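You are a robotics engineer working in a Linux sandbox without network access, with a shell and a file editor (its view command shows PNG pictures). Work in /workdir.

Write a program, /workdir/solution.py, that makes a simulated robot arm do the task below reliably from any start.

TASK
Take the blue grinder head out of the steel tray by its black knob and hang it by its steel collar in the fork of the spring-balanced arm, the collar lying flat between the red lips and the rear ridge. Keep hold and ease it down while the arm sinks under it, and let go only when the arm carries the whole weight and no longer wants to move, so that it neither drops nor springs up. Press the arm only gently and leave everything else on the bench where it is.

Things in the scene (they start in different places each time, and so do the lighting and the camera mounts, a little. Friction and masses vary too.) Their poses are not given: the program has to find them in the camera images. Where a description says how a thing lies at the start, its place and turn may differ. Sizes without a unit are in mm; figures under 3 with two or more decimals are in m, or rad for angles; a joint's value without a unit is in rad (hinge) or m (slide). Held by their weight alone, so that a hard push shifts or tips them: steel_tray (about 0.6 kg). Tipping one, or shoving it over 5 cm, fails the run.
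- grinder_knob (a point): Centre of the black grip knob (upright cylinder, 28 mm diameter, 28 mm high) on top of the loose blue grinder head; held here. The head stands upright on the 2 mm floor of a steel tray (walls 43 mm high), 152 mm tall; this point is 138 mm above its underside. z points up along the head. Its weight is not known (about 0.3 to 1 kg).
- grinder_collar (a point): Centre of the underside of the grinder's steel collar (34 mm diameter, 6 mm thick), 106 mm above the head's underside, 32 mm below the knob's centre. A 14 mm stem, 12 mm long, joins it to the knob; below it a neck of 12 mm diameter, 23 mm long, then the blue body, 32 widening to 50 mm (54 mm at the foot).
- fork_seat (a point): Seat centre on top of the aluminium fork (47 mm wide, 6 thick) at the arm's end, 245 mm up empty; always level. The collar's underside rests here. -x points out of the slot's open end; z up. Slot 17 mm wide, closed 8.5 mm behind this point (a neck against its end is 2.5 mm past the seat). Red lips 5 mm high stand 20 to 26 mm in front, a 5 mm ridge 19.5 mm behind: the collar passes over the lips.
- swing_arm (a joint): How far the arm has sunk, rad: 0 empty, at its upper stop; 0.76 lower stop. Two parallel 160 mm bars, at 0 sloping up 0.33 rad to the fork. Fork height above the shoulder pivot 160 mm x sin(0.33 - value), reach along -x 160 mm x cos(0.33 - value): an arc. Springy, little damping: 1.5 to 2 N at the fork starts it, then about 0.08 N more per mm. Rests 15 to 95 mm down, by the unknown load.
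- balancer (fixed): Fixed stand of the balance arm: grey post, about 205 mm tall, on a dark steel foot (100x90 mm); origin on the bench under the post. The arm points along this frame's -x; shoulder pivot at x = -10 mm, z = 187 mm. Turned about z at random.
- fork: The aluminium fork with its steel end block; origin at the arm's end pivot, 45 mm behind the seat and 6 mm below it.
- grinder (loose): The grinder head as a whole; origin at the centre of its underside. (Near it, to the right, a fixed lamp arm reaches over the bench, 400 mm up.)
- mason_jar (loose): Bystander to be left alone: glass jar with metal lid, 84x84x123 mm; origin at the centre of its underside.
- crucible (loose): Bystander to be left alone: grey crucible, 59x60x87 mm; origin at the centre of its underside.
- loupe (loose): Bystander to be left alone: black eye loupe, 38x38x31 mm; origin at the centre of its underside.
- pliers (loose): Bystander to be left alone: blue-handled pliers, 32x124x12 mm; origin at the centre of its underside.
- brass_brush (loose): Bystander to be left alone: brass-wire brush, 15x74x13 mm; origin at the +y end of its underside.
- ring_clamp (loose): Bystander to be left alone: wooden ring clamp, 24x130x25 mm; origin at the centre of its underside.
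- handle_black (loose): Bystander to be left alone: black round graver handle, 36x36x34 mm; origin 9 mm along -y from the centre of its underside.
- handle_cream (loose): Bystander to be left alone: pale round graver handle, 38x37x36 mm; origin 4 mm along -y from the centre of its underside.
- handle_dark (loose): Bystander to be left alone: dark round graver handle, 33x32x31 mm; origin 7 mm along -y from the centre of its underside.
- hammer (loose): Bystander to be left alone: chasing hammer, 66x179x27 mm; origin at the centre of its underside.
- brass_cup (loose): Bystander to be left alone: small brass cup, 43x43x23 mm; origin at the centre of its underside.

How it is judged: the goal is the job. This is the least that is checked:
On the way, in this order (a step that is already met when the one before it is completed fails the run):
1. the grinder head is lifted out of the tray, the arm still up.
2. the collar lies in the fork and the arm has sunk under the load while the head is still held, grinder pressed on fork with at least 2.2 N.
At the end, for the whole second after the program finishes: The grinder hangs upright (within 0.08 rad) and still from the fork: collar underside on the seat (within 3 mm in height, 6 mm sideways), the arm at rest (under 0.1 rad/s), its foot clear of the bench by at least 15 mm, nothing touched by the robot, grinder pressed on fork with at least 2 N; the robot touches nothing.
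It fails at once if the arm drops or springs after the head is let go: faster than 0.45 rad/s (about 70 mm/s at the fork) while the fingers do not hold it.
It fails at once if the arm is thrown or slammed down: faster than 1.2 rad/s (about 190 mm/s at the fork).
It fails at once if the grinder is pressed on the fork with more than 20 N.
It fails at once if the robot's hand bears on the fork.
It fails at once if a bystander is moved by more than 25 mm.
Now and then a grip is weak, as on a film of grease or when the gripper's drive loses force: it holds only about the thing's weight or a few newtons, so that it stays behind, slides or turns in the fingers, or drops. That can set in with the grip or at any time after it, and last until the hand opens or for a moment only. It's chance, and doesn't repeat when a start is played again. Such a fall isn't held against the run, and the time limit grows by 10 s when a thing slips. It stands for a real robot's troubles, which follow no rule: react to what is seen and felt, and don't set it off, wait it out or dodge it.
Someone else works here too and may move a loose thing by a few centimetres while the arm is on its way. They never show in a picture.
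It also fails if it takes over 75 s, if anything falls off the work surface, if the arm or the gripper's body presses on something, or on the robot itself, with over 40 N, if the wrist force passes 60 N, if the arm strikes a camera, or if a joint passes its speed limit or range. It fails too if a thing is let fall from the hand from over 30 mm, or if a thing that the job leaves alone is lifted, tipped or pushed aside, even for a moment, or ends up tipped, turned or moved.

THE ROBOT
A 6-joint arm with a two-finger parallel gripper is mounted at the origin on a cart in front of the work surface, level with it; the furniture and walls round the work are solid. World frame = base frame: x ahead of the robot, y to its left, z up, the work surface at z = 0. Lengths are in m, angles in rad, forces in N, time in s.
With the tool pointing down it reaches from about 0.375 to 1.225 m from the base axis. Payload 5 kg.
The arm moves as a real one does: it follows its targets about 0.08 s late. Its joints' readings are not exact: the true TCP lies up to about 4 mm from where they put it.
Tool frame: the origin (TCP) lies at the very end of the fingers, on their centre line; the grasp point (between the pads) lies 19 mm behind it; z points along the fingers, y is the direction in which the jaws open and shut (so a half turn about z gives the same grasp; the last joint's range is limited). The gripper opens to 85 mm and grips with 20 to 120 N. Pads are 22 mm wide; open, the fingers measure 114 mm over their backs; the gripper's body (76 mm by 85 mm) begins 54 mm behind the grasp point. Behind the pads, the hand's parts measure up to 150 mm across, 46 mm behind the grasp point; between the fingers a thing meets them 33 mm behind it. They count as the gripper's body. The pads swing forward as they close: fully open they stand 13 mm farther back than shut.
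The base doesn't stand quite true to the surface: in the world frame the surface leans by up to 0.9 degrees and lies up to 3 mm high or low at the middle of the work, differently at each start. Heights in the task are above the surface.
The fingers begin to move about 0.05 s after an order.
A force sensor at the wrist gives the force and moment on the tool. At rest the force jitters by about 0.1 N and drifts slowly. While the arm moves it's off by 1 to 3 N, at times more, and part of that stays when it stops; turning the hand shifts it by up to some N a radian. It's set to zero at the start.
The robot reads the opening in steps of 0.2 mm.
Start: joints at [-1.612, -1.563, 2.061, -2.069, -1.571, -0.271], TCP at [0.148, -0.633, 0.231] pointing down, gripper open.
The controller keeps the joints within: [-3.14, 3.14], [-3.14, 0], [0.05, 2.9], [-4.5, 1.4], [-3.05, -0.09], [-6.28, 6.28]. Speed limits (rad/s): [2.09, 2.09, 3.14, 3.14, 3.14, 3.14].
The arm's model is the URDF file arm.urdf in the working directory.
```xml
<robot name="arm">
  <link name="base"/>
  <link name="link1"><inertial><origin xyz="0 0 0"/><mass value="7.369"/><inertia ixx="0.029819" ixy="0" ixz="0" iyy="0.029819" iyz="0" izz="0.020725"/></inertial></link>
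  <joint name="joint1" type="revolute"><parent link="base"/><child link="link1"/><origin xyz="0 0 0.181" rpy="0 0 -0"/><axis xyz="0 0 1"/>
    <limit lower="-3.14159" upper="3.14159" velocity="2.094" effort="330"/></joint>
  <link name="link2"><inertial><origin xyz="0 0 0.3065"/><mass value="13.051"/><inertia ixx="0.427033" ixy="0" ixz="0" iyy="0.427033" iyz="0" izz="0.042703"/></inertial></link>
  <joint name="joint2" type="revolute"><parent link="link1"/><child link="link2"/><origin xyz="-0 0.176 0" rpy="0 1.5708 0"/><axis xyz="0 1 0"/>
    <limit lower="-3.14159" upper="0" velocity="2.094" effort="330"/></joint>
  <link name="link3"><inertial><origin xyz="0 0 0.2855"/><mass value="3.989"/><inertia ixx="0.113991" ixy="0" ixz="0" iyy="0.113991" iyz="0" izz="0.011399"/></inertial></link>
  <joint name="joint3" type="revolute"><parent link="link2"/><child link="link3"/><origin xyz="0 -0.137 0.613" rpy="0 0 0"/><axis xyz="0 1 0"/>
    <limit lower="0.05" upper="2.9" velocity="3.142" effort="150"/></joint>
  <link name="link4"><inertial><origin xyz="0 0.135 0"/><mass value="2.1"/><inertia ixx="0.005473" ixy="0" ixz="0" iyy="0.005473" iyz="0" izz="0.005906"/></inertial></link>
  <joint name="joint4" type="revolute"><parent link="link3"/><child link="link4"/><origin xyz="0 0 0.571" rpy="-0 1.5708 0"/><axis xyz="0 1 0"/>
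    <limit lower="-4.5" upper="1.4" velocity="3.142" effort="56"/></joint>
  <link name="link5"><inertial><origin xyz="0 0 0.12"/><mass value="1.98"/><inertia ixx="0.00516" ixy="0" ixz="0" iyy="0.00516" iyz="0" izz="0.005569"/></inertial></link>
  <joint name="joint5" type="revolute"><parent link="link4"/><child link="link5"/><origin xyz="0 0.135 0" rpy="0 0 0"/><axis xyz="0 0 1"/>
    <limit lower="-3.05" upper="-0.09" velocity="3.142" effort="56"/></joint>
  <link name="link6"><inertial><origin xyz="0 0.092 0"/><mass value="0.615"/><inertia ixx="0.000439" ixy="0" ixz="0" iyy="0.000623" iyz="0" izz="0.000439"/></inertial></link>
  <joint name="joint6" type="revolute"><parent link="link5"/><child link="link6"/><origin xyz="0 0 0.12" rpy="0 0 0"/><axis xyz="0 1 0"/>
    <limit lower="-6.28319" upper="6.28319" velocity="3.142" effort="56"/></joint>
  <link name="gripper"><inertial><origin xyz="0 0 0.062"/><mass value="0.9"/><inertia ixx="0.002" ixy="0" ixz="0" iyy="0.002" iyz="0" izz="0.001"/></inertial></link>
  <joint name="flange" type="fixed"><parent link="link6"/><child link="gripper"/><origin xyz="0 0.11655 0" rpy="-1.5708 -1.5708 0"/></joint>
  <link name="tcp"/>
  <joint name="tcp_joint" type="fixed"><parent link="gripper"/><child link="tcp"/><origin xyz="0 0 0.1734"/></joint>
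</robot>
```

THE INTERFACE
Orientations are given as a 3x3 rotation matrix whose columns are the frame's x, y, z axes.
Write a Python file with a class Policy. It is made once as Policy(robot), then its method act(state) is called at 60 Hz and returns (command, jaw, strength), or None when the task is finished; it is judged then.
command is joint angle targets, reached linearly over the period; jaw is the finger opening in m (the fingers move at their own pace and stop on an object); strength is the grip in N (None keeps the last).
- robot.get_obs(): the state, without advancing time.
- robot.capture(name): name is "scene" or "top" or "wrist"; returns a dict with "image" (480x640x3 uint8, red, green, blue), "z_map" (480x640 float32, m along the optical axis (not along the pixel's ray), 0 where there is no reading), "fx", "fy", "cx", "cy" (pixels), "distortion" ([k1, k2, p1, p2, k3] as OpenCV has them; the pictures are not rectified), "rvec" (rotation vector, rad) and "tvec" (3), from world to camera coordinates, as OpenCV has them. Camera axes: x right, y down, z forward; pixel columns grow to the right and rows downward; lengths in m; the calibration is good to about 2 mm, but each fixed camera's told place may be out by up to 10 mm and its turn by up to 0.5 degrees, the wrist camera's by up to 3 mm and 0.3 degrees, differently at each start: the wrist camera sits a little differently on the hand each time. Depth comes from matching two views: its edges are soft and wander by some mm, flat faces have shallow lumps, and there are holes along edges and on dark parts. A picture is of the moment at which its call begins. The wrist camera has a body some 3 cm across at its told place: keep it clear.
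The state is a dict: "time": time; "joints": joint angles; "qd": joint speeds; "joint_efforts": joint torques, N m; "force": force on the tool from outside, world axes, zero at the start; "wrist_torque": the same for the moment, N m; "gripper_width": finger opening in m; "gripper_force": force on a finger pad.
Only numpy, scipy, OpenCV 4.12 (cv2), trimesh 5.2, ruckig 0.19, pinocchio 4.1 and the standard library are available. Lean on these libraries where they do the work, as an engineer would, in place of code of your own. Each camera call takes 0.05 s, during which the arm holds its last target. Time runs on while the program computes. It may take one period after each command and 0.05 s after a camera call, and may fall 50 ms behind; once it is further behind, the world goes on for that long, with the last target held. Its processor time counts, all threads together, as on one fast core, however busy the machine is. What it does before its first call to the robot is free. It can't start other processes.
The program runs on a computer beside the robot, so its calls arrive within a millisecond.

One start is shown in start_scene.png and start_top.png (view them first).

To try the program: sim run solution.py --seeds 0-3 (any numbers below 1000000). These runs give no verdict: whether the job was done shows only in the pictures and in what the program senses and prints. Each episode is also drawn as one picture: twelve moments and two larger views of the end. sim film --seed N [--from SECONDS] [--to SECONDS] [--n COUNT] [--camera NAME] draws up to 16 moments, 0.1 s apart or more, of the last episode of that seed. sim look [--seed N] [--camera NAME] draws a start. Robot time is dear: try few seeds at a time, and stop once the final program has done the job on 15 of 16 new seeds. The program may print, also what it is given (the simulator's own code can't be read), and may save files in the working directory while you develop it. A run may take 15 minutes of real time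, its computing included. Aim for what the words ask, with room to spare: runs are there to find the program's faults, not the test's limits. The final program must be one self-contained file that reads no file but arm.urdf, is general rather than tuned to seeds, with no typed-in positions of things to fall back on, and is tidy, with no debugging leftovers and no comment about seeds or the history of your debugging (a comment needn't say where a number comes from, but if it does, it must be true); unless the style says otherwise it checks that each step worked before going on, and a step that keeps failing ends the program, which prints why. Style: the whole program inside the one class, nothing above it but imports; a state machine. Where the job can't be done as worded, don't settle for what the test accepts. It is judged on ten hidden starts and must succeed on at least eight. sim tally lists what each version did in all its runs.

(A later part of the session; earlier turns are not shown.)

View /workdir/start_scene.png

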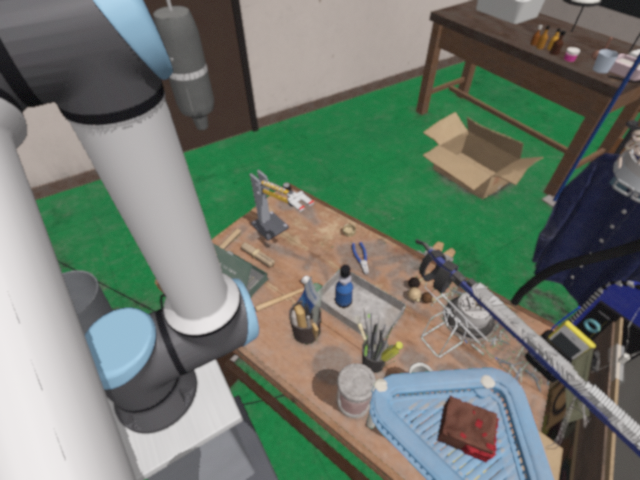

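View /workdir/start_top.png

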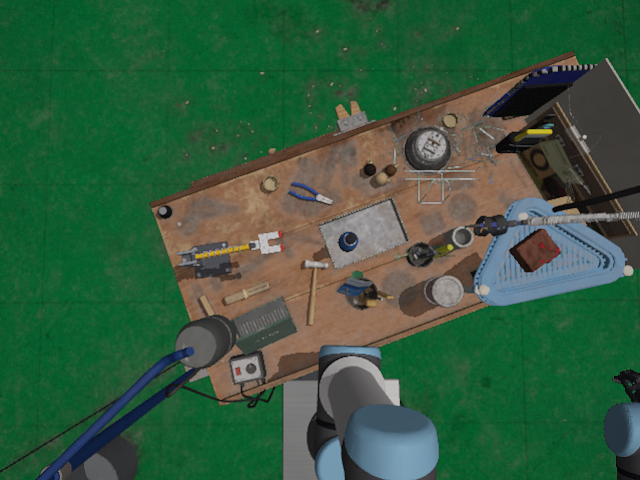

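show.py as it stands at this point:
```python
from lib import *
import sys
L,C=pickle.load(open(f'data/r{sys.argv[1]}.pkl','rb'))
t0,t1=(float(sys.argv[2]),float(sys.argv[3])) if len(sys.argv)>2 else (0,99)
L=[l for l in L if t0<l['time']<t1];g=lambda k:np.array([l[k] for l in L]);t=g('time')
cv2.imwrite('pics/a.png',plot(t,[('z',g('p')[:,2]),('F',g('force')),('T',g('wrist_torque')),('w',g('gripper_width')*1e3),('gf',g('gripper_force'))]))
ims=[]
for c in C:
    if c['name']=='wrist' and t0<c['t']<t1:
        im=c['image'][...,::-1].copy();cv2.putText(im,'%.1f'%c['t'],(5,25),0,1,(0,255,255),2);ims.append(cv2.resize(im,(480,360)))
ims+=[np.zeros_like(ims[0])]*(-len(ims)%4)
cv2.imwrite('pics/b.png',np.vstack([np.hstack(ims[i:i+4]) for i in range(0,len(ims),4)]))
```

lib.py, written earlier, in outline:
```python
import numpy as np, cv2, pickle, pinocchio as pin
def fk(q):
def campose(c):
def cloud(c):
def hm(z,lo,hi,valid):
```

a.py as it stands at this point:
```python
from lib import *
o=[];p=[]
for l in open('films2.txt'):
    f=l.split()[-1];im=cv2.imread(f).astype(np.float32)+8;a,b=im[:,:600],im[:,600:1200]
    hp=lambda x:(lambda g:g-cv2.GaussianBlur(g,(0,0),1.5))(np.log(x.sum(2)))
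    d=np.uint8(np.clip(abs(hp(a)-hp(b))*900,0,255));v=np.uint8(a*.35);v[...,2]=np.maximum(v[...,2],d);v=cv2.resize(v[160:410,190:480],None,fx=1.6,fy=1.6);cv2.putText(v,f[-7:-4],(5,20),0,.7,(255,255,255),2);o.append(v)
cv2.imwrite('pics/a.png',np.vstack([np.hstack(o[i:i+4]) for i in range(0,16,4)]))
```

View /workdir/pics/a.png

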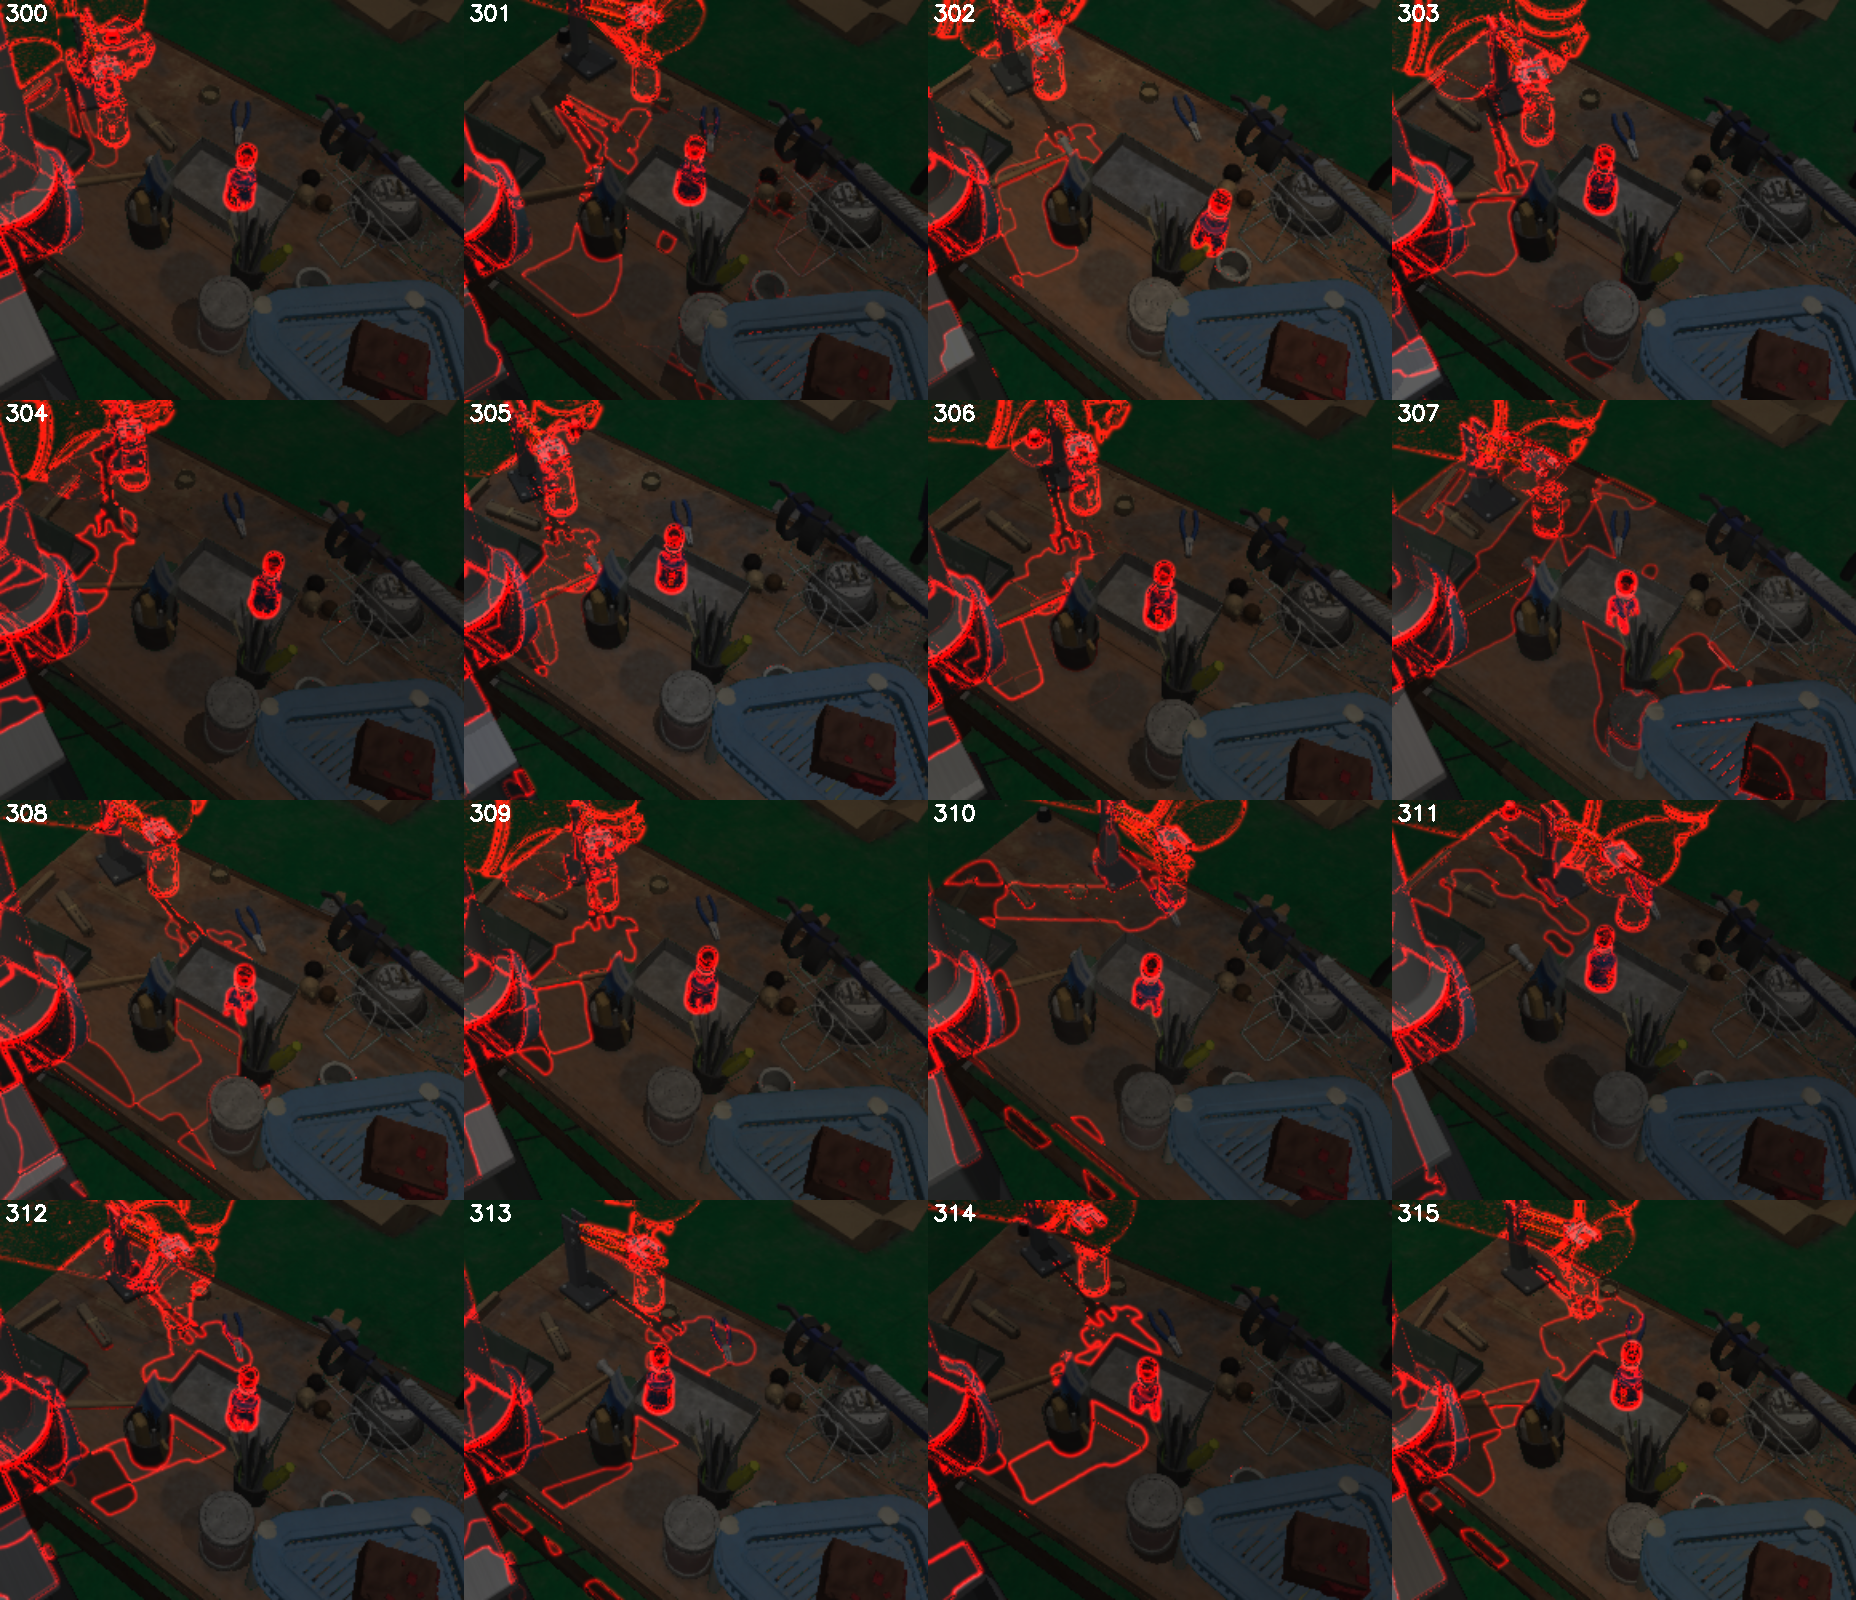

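```bash
cd /workdir; cat solution.py devtail.py > dev.py; sim run dev.py --seeds 313 | head -5; echo "# b" >> dev.py; sim run dev.py --seeds 308 | head -5; sim tally | tail -3
```

```text
seed 313: ran (29.86 s, 0.42 s of it while the program computed)
  peaks (forces smoothed over 0.04 s; joint_speed as a share of its limit): {'wrist_N': 6.29, 'joint_speed': 0.41}
  printed:
    id 76787
      4.0 s  fork seat at (581, 143, 244) mm
seed 308: ran (29.8 s, 0.37 s of it while the program computed)
  peaks (forces smoothed over 0.04 s; joint_speed as a share of its limit): {'wrist_N': 5.71, 'joint_speed': 0.38}
  printed:
    id 54205
      4.0 s  fork seat at (548, 164, 244) mm
version 11, solution.py as it stands: 16 runs, on seeds 300-315; peak wrist force 10 N, highest fall 0 mm, largest shift of a thing to be left alone 9 mm
version 12, dev.py: 1 runs, on seeds 313; peak wrist force 6 N, highest fall 0 mm, largest shift of a thing to be left alone 0 mm
version 13, dev.py: 1 runs, on seeds 308; peak wrist force 6 N, highest fall 0 mm, largest shift of a thing to be left alone 0 mm
```

```bash
cd /workdir; python3 show.py 76787 11.5 19; cp pics/a.png pics/c.png; cat > a.py <<'E'
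from lib import *
o=[]
for l in open('films.txt'):
    f=l.split()[-1];im=cv2.imread(f).astype(np.float32)+8;a,b=im[:,:600],im[:,600:1200]
    hp=lambda x:(lambda g:g-cv2.GaussianBlur(g,(0,0),1.5))(np.log(x.sum(2)))
    d=np.uint8(np.clip(abs(hp(a)-hp(b))*900,0,255));v=np.uint8(a*.5);v[...,2]=np.maximum(v[...,2],d);v=cv2.resize(v[140:360,110:330],None,fx=2.1,fy=2.1);cv2.putText(v,f[-7:-4],(5,20),0,.7,(255,255,255),2);o.append(v)
cv2.imwrite('pics/a.png',np.vstack([np.hstack(o[i:i+4]) for i in range(0,16,4)]))
E
python3 a.py
```

View /workdir/pics/a.png

View /workdir/pics/c.png

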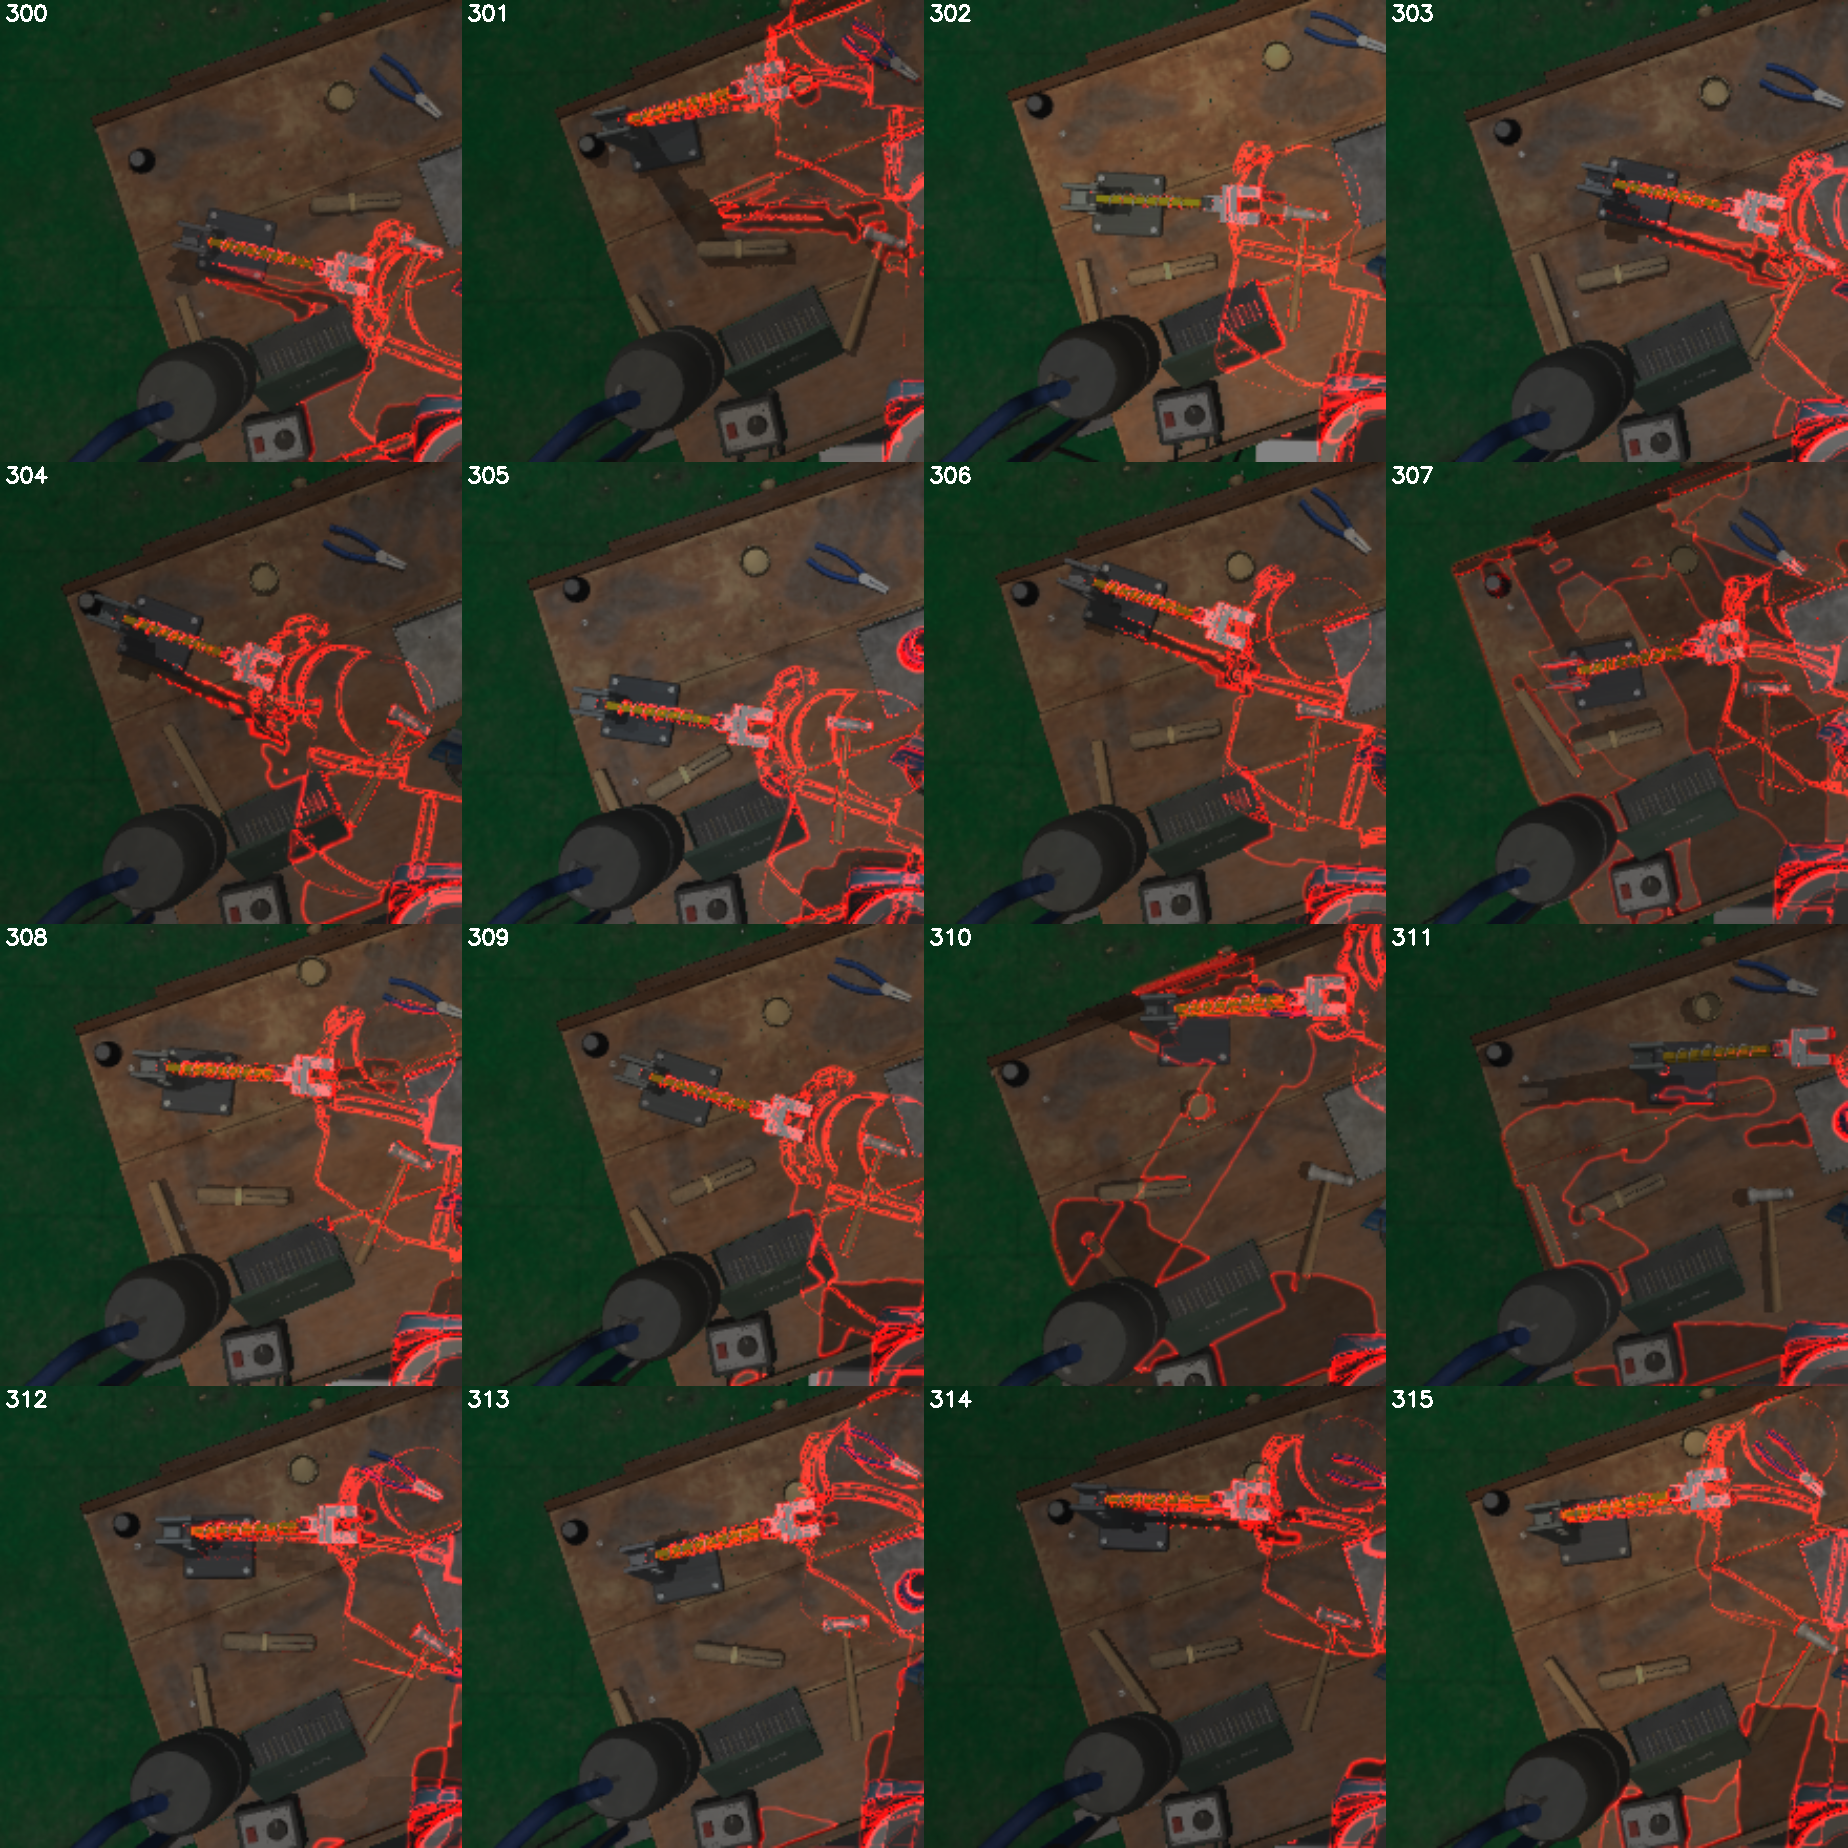

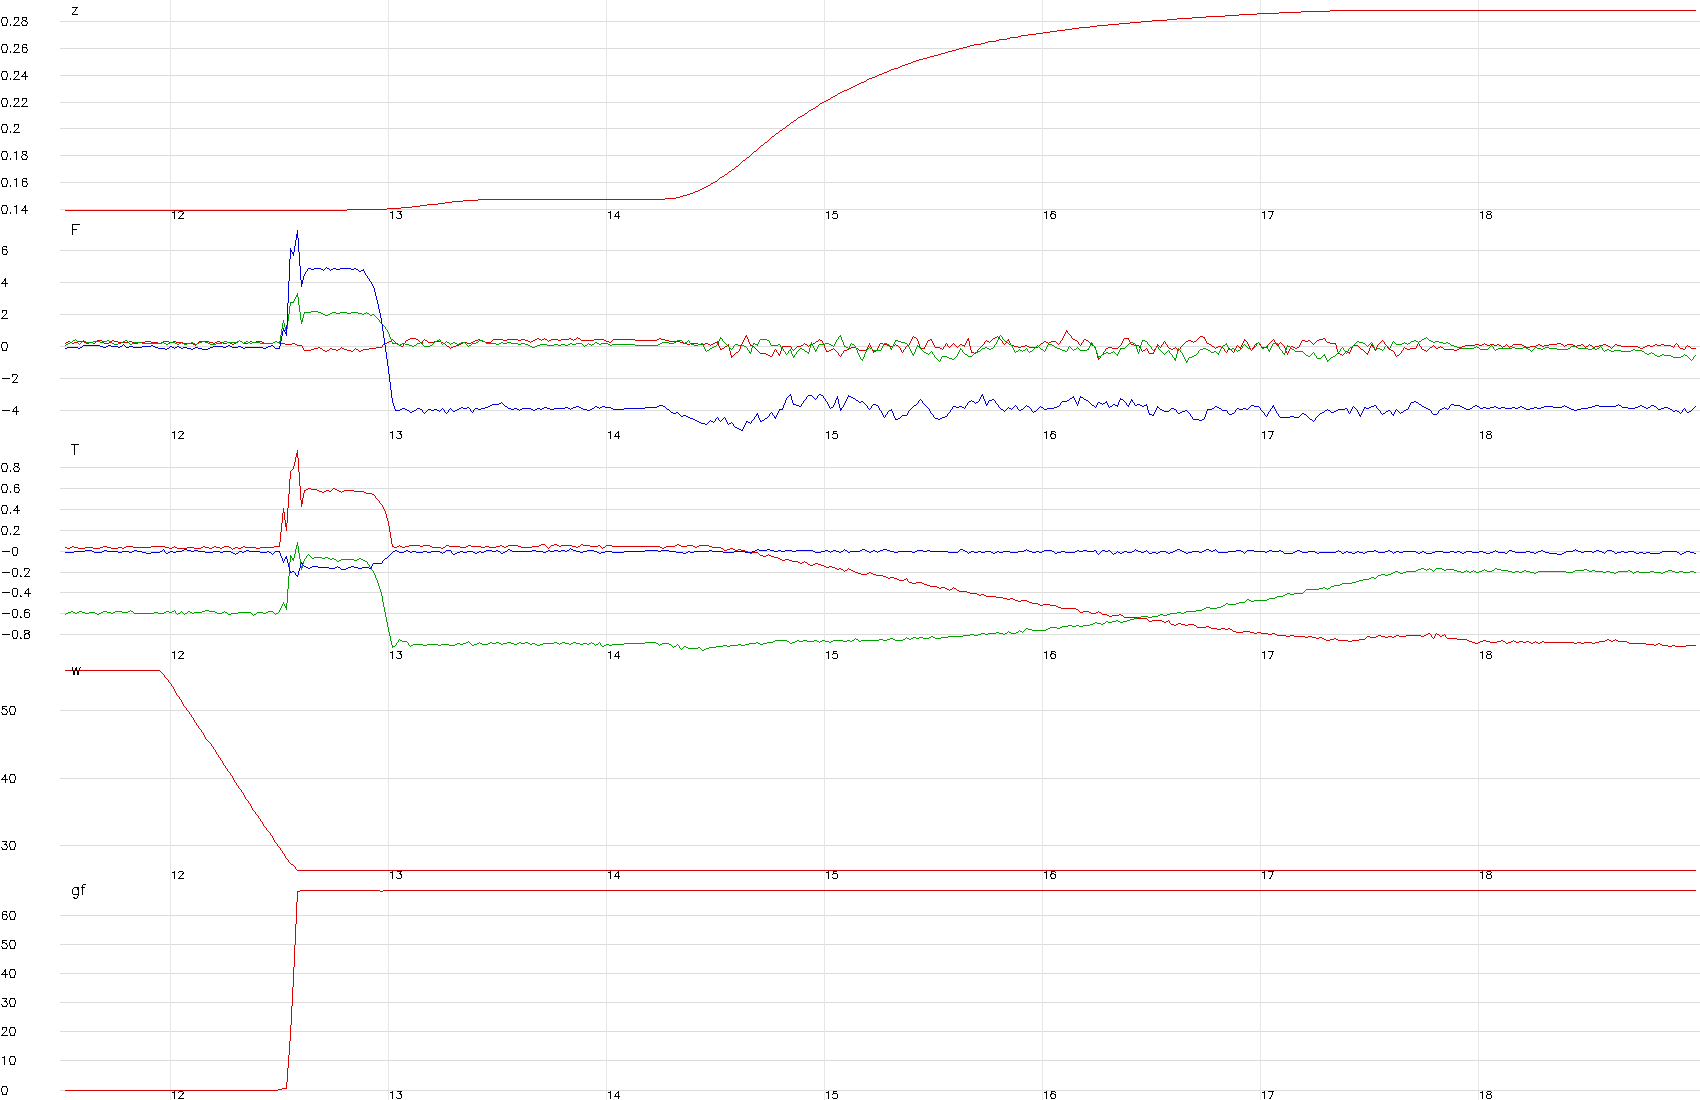

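```bash
cd /workdir; for t in 0.5 5 10 15 20 28; do sim film --seed 303 --from 0 --to $t --n 2 --camera top; done > films3.txt; cat > a.py <<'E'
from lib import *
o=[];p=[]
for l in open('films3.txt'):
    im=cv2.imread(l.split()[-1]);a,b=im[:,:600],im[:,600:1200];r=(slice(245,315),slice(385,455))
    o.append(cv2.resize(b[r],None,fx=4.2,fy=4.2,interpolation=cv2.INTER_CUBIC));p.append(cv2.resize(np.uint8(np.clip(cv2.absdiff(a,b)[r].astype(int)*6,0,255)),None,fx=4.2,fy=4.2,interpolation=cv2.INTER_NEAREST))
cv2.imwrite('pics/a.png',np.vstack([np.hstack(o),np.hstack(p)]))
E
python3 a.py
```

View /workdir/pics/a.png

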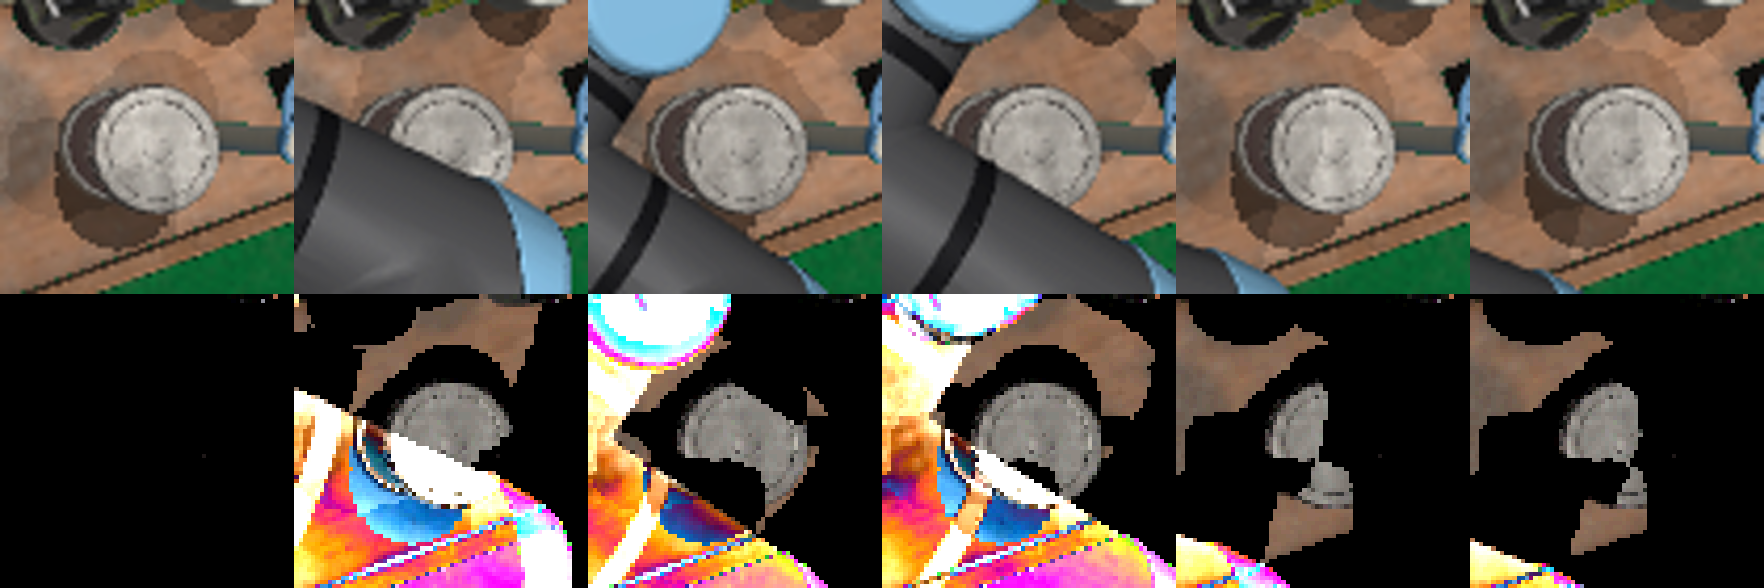

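```bash
cd /workdir; rm -f films4.txt; for p in 300:13.4 301:13.9 302:18.4 303:13.2 304:14.3 305:13.4 306:13.7 307:16.3 309:13.7 310:12.8 311:23.7 312:13.3 314:13.7 315:13.2; do s=${p%:*}; t=${p#*:}; sim film --seed $s --from $t --to $(python3 -c "print($t+1.5)") --n 16 --camera scene >> films4.txt; done; cat > a.py <<'E'
from lib import *
o=[]
for l in open('films4.txt'):
    f=l.split()[-1];im=cv2.imread(f).astype(np.float32)+8;F_=[im[r*225:(r+1)*225,c*300:(c+1)*300] for r in range(4) for c in range(4)]
    hp=lambda x:(lambda g:g-cv2.GaussianBlur(g,(0,0),1.2))(np.log(x.sum(2)))
    d=np.max([abs(hp(x)-hp(F_[0])) for x in F_[1:10]],0);v=np.uint8(np.clip(F_[0]*.6,0,255));v[...,2]=np.maximum(v[...,2],np.uint8(np.clip(d*900,0,255)));v=cv2.resize(v[105:190,130:230],None,fx=4.5,fy=4.5);cv2.putText(v,f[-7:-4],(5,20),0,.7,(255,255,255),2);o.append(v)
o+=[o[0]*0]*2
cv2.imwrite('pics/a.png',np.vstack([np.hstack(o[i:i+4]) for i in range(0,16,4)]))
E
python3 a.py; sim film --seed 302 --from 18.4 --to 19.9 --n 16 --camera wrist
```

View /workdir/pics/a.png

```text
picture: /workdir/pics/part_58_302.png
```

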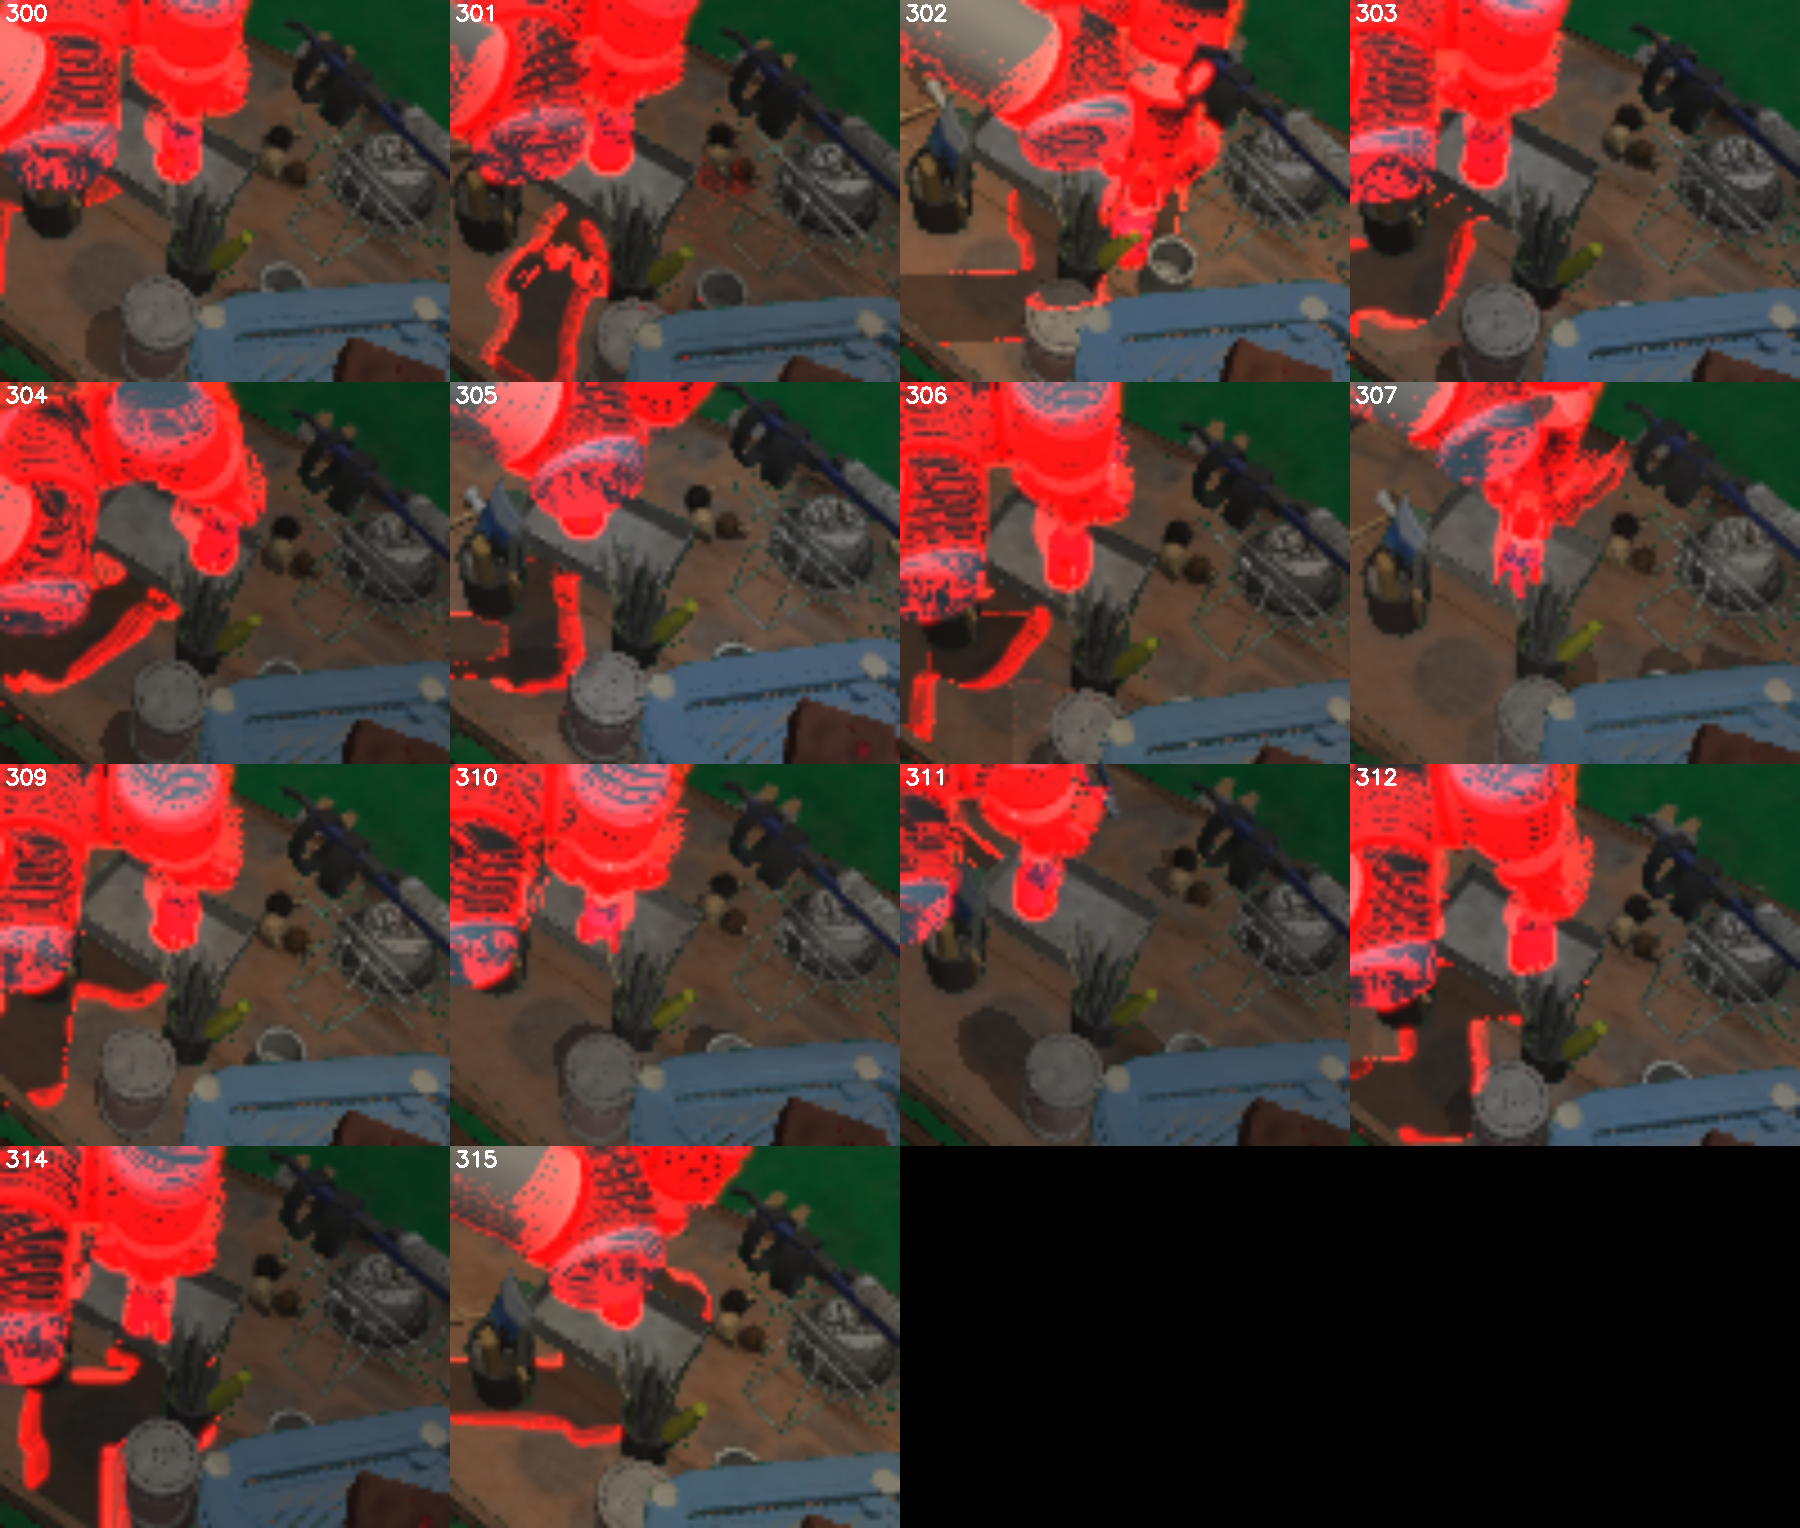

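```bash
cd /workdir; rm films3.txt; for s in 311 307; do for t in 0.2 0.5 2 10 20 37; do sim film --seed $s --from 0 --to $t --n 2 --camera top; done; done > films3.txt; cat > a.py <<'E'
from lib import *
o=[];p=[]
for l in open('films3.txt'):
    im=cv2.imread(l.split()[-1]);a,b=im[:,:600],im[:,600:1200];r=(slice(235,315),slice(150,220))
    o.append(cv2.resize(b[r],None,fx=4.2,fy=4.2,interpolation=cv2.INTER_CUBIC));p.append(cv2.resize(np.uint8(np.clip(cv2.absdiff(a,b)[r].astype(int)*4,0,255)),None,fx=4.2,fy=4.2,interpolation=cv2.INTER_NEAREST))
cv2.imwrite('pics/a.png',np.vstack([np.hstack(o[:6]),np.hstack(p[:6]),np.hstack(o[6:]),np.hstack(p[6:])]))
E
python3 a.py
```

View /workdir/pics/a.png

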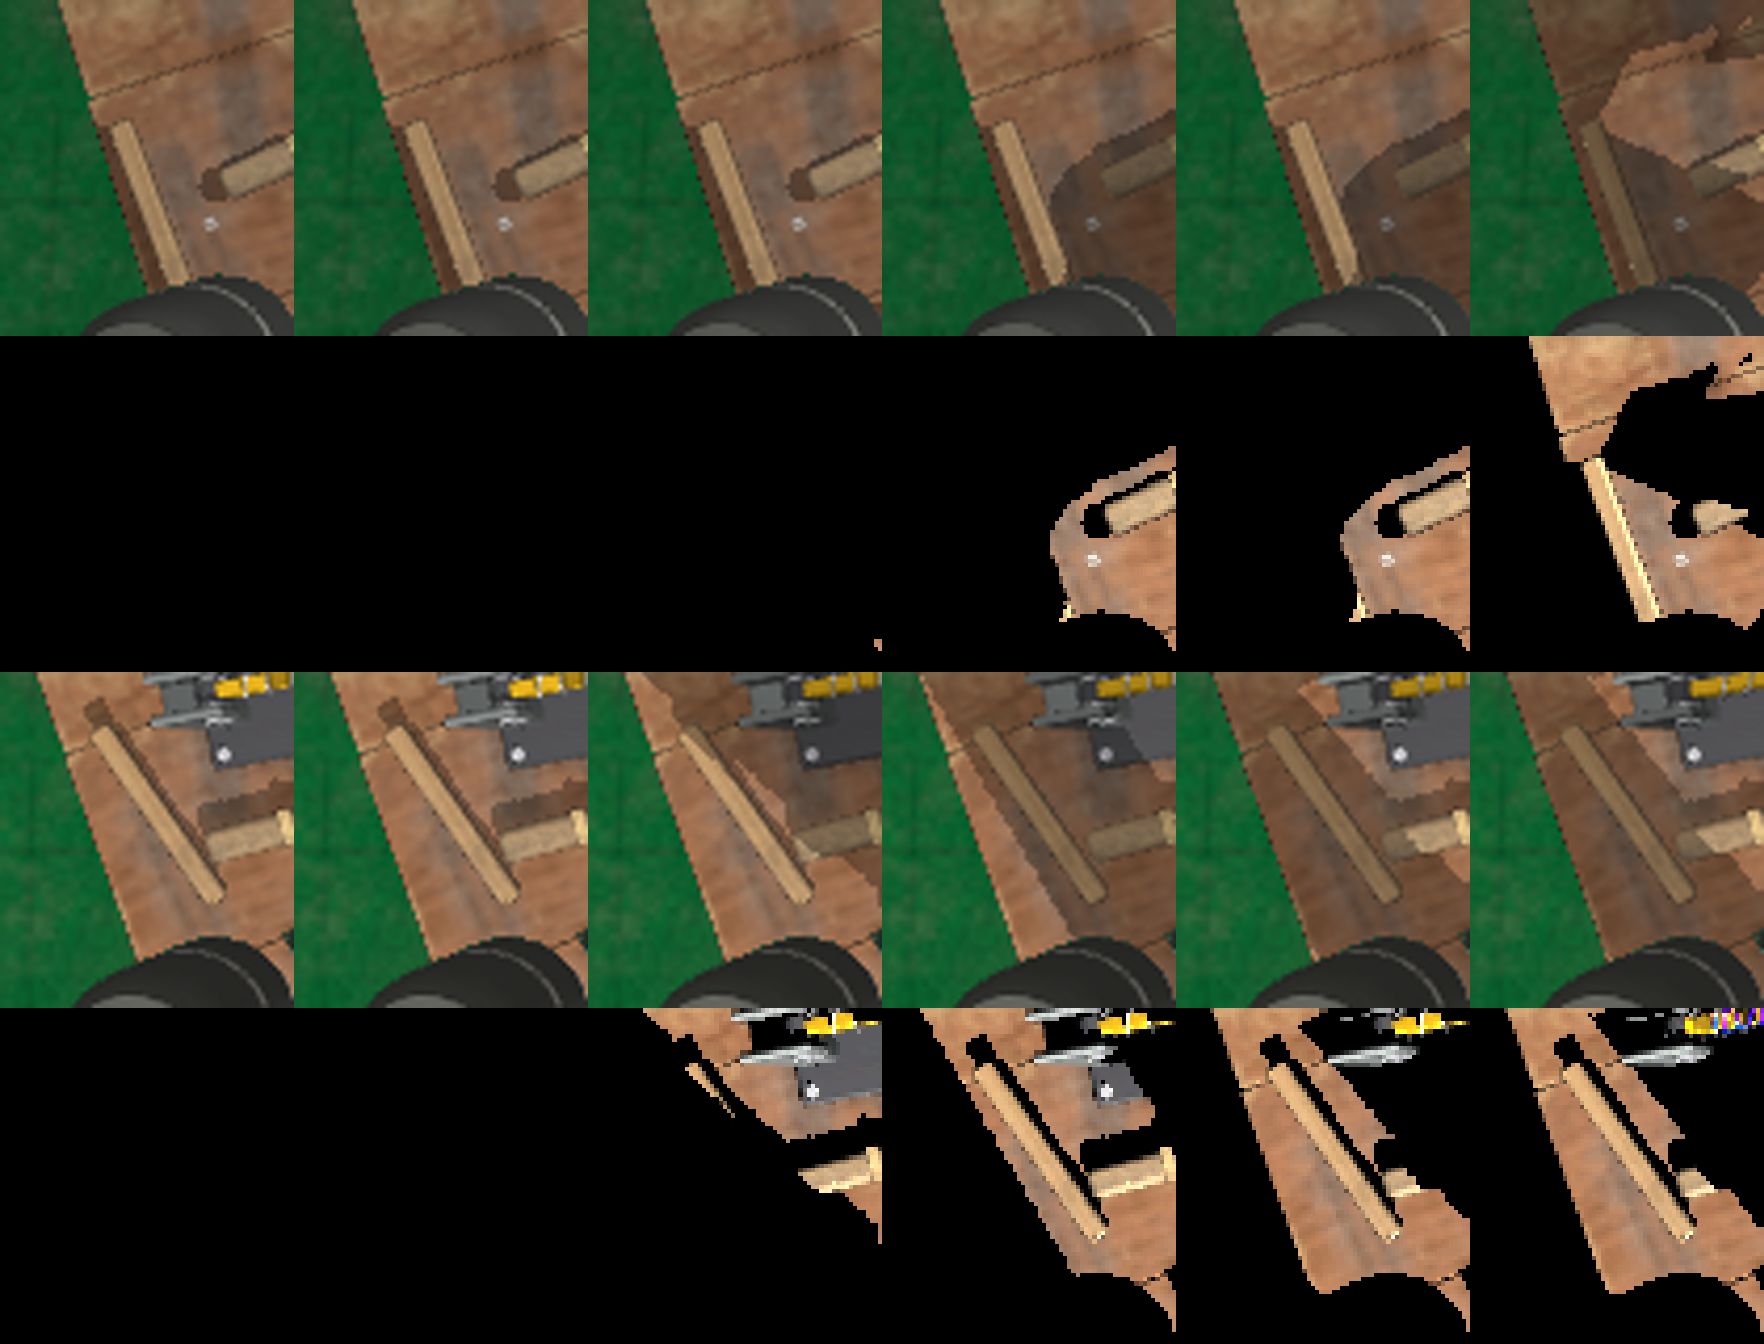

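View /workdir/pics/part_58_302.png

```bash
cd /workdir; sim film --seed 302 --from 6 --to 18 --n 16 --camera top; echo "# c" >> dev.py; sim run dev.py --seeds 302 | head -9; sim tally | tail -1
```

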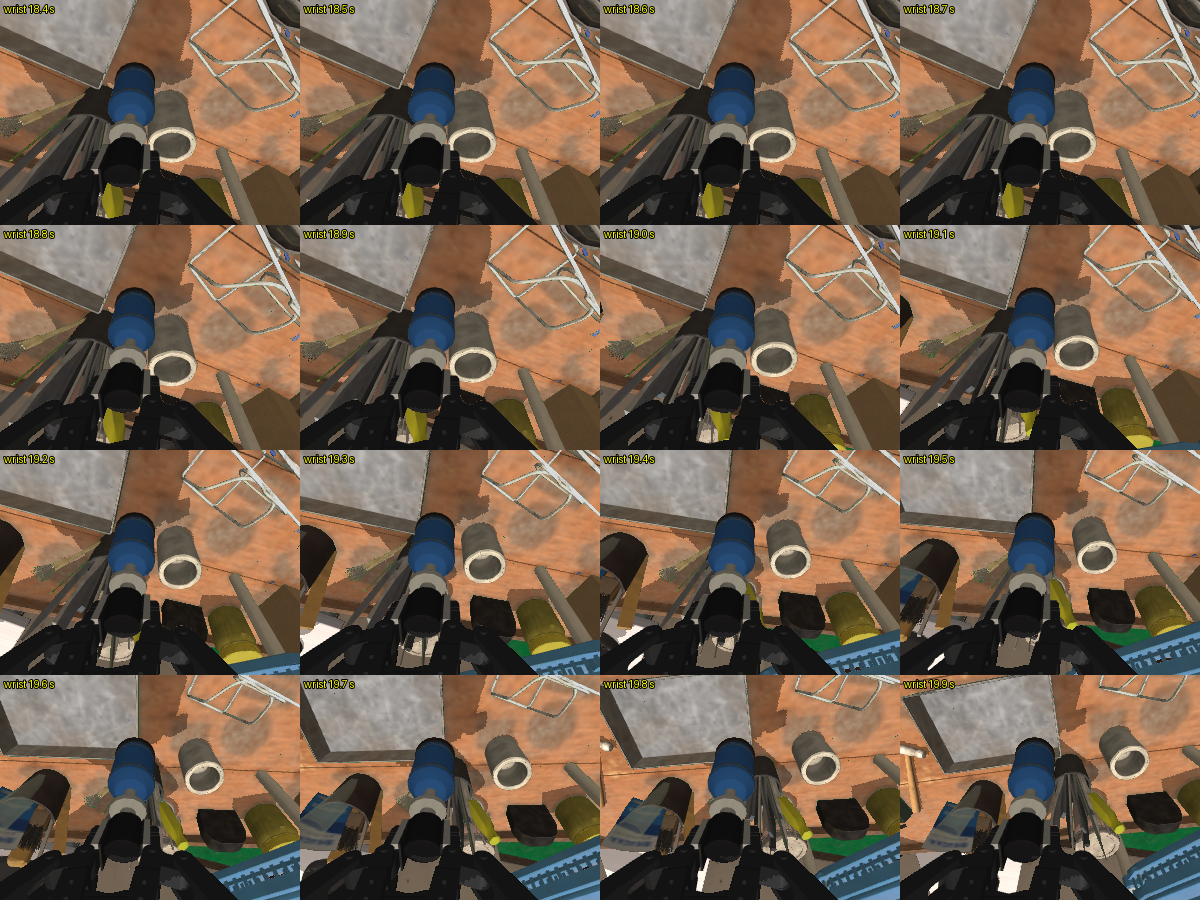

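```text
picture: /workdir/pics/part_71_302.png
seed 302: ran (35.03 s, 0.47 s of it while the program computed)
  peaks (forces smoothed over 0.04 s; joint_speed as a share of its limit): {'wrist_N': 6.07, 'joint_speed': 0.36}; upsets: ['grinder was moved 35 mm at 9.3 s']
  printed:
    id 53118
      3.9 s  fork seat at (469, 167, 246) mm
      7.4 s  head at (585, -209, 4) mm, tilted 0.01 rad
     10.4 s  the head has moved
     18.0 s  holding the head, 4.89 N
     30.7 s  balanced, 0.00 N left on the hand
version 14, dev.py: 1 runs, on seeds 302; peak wrist force 6 N, highest fall 0 mm, largest shift of a thing to be left alone 0 mm
```

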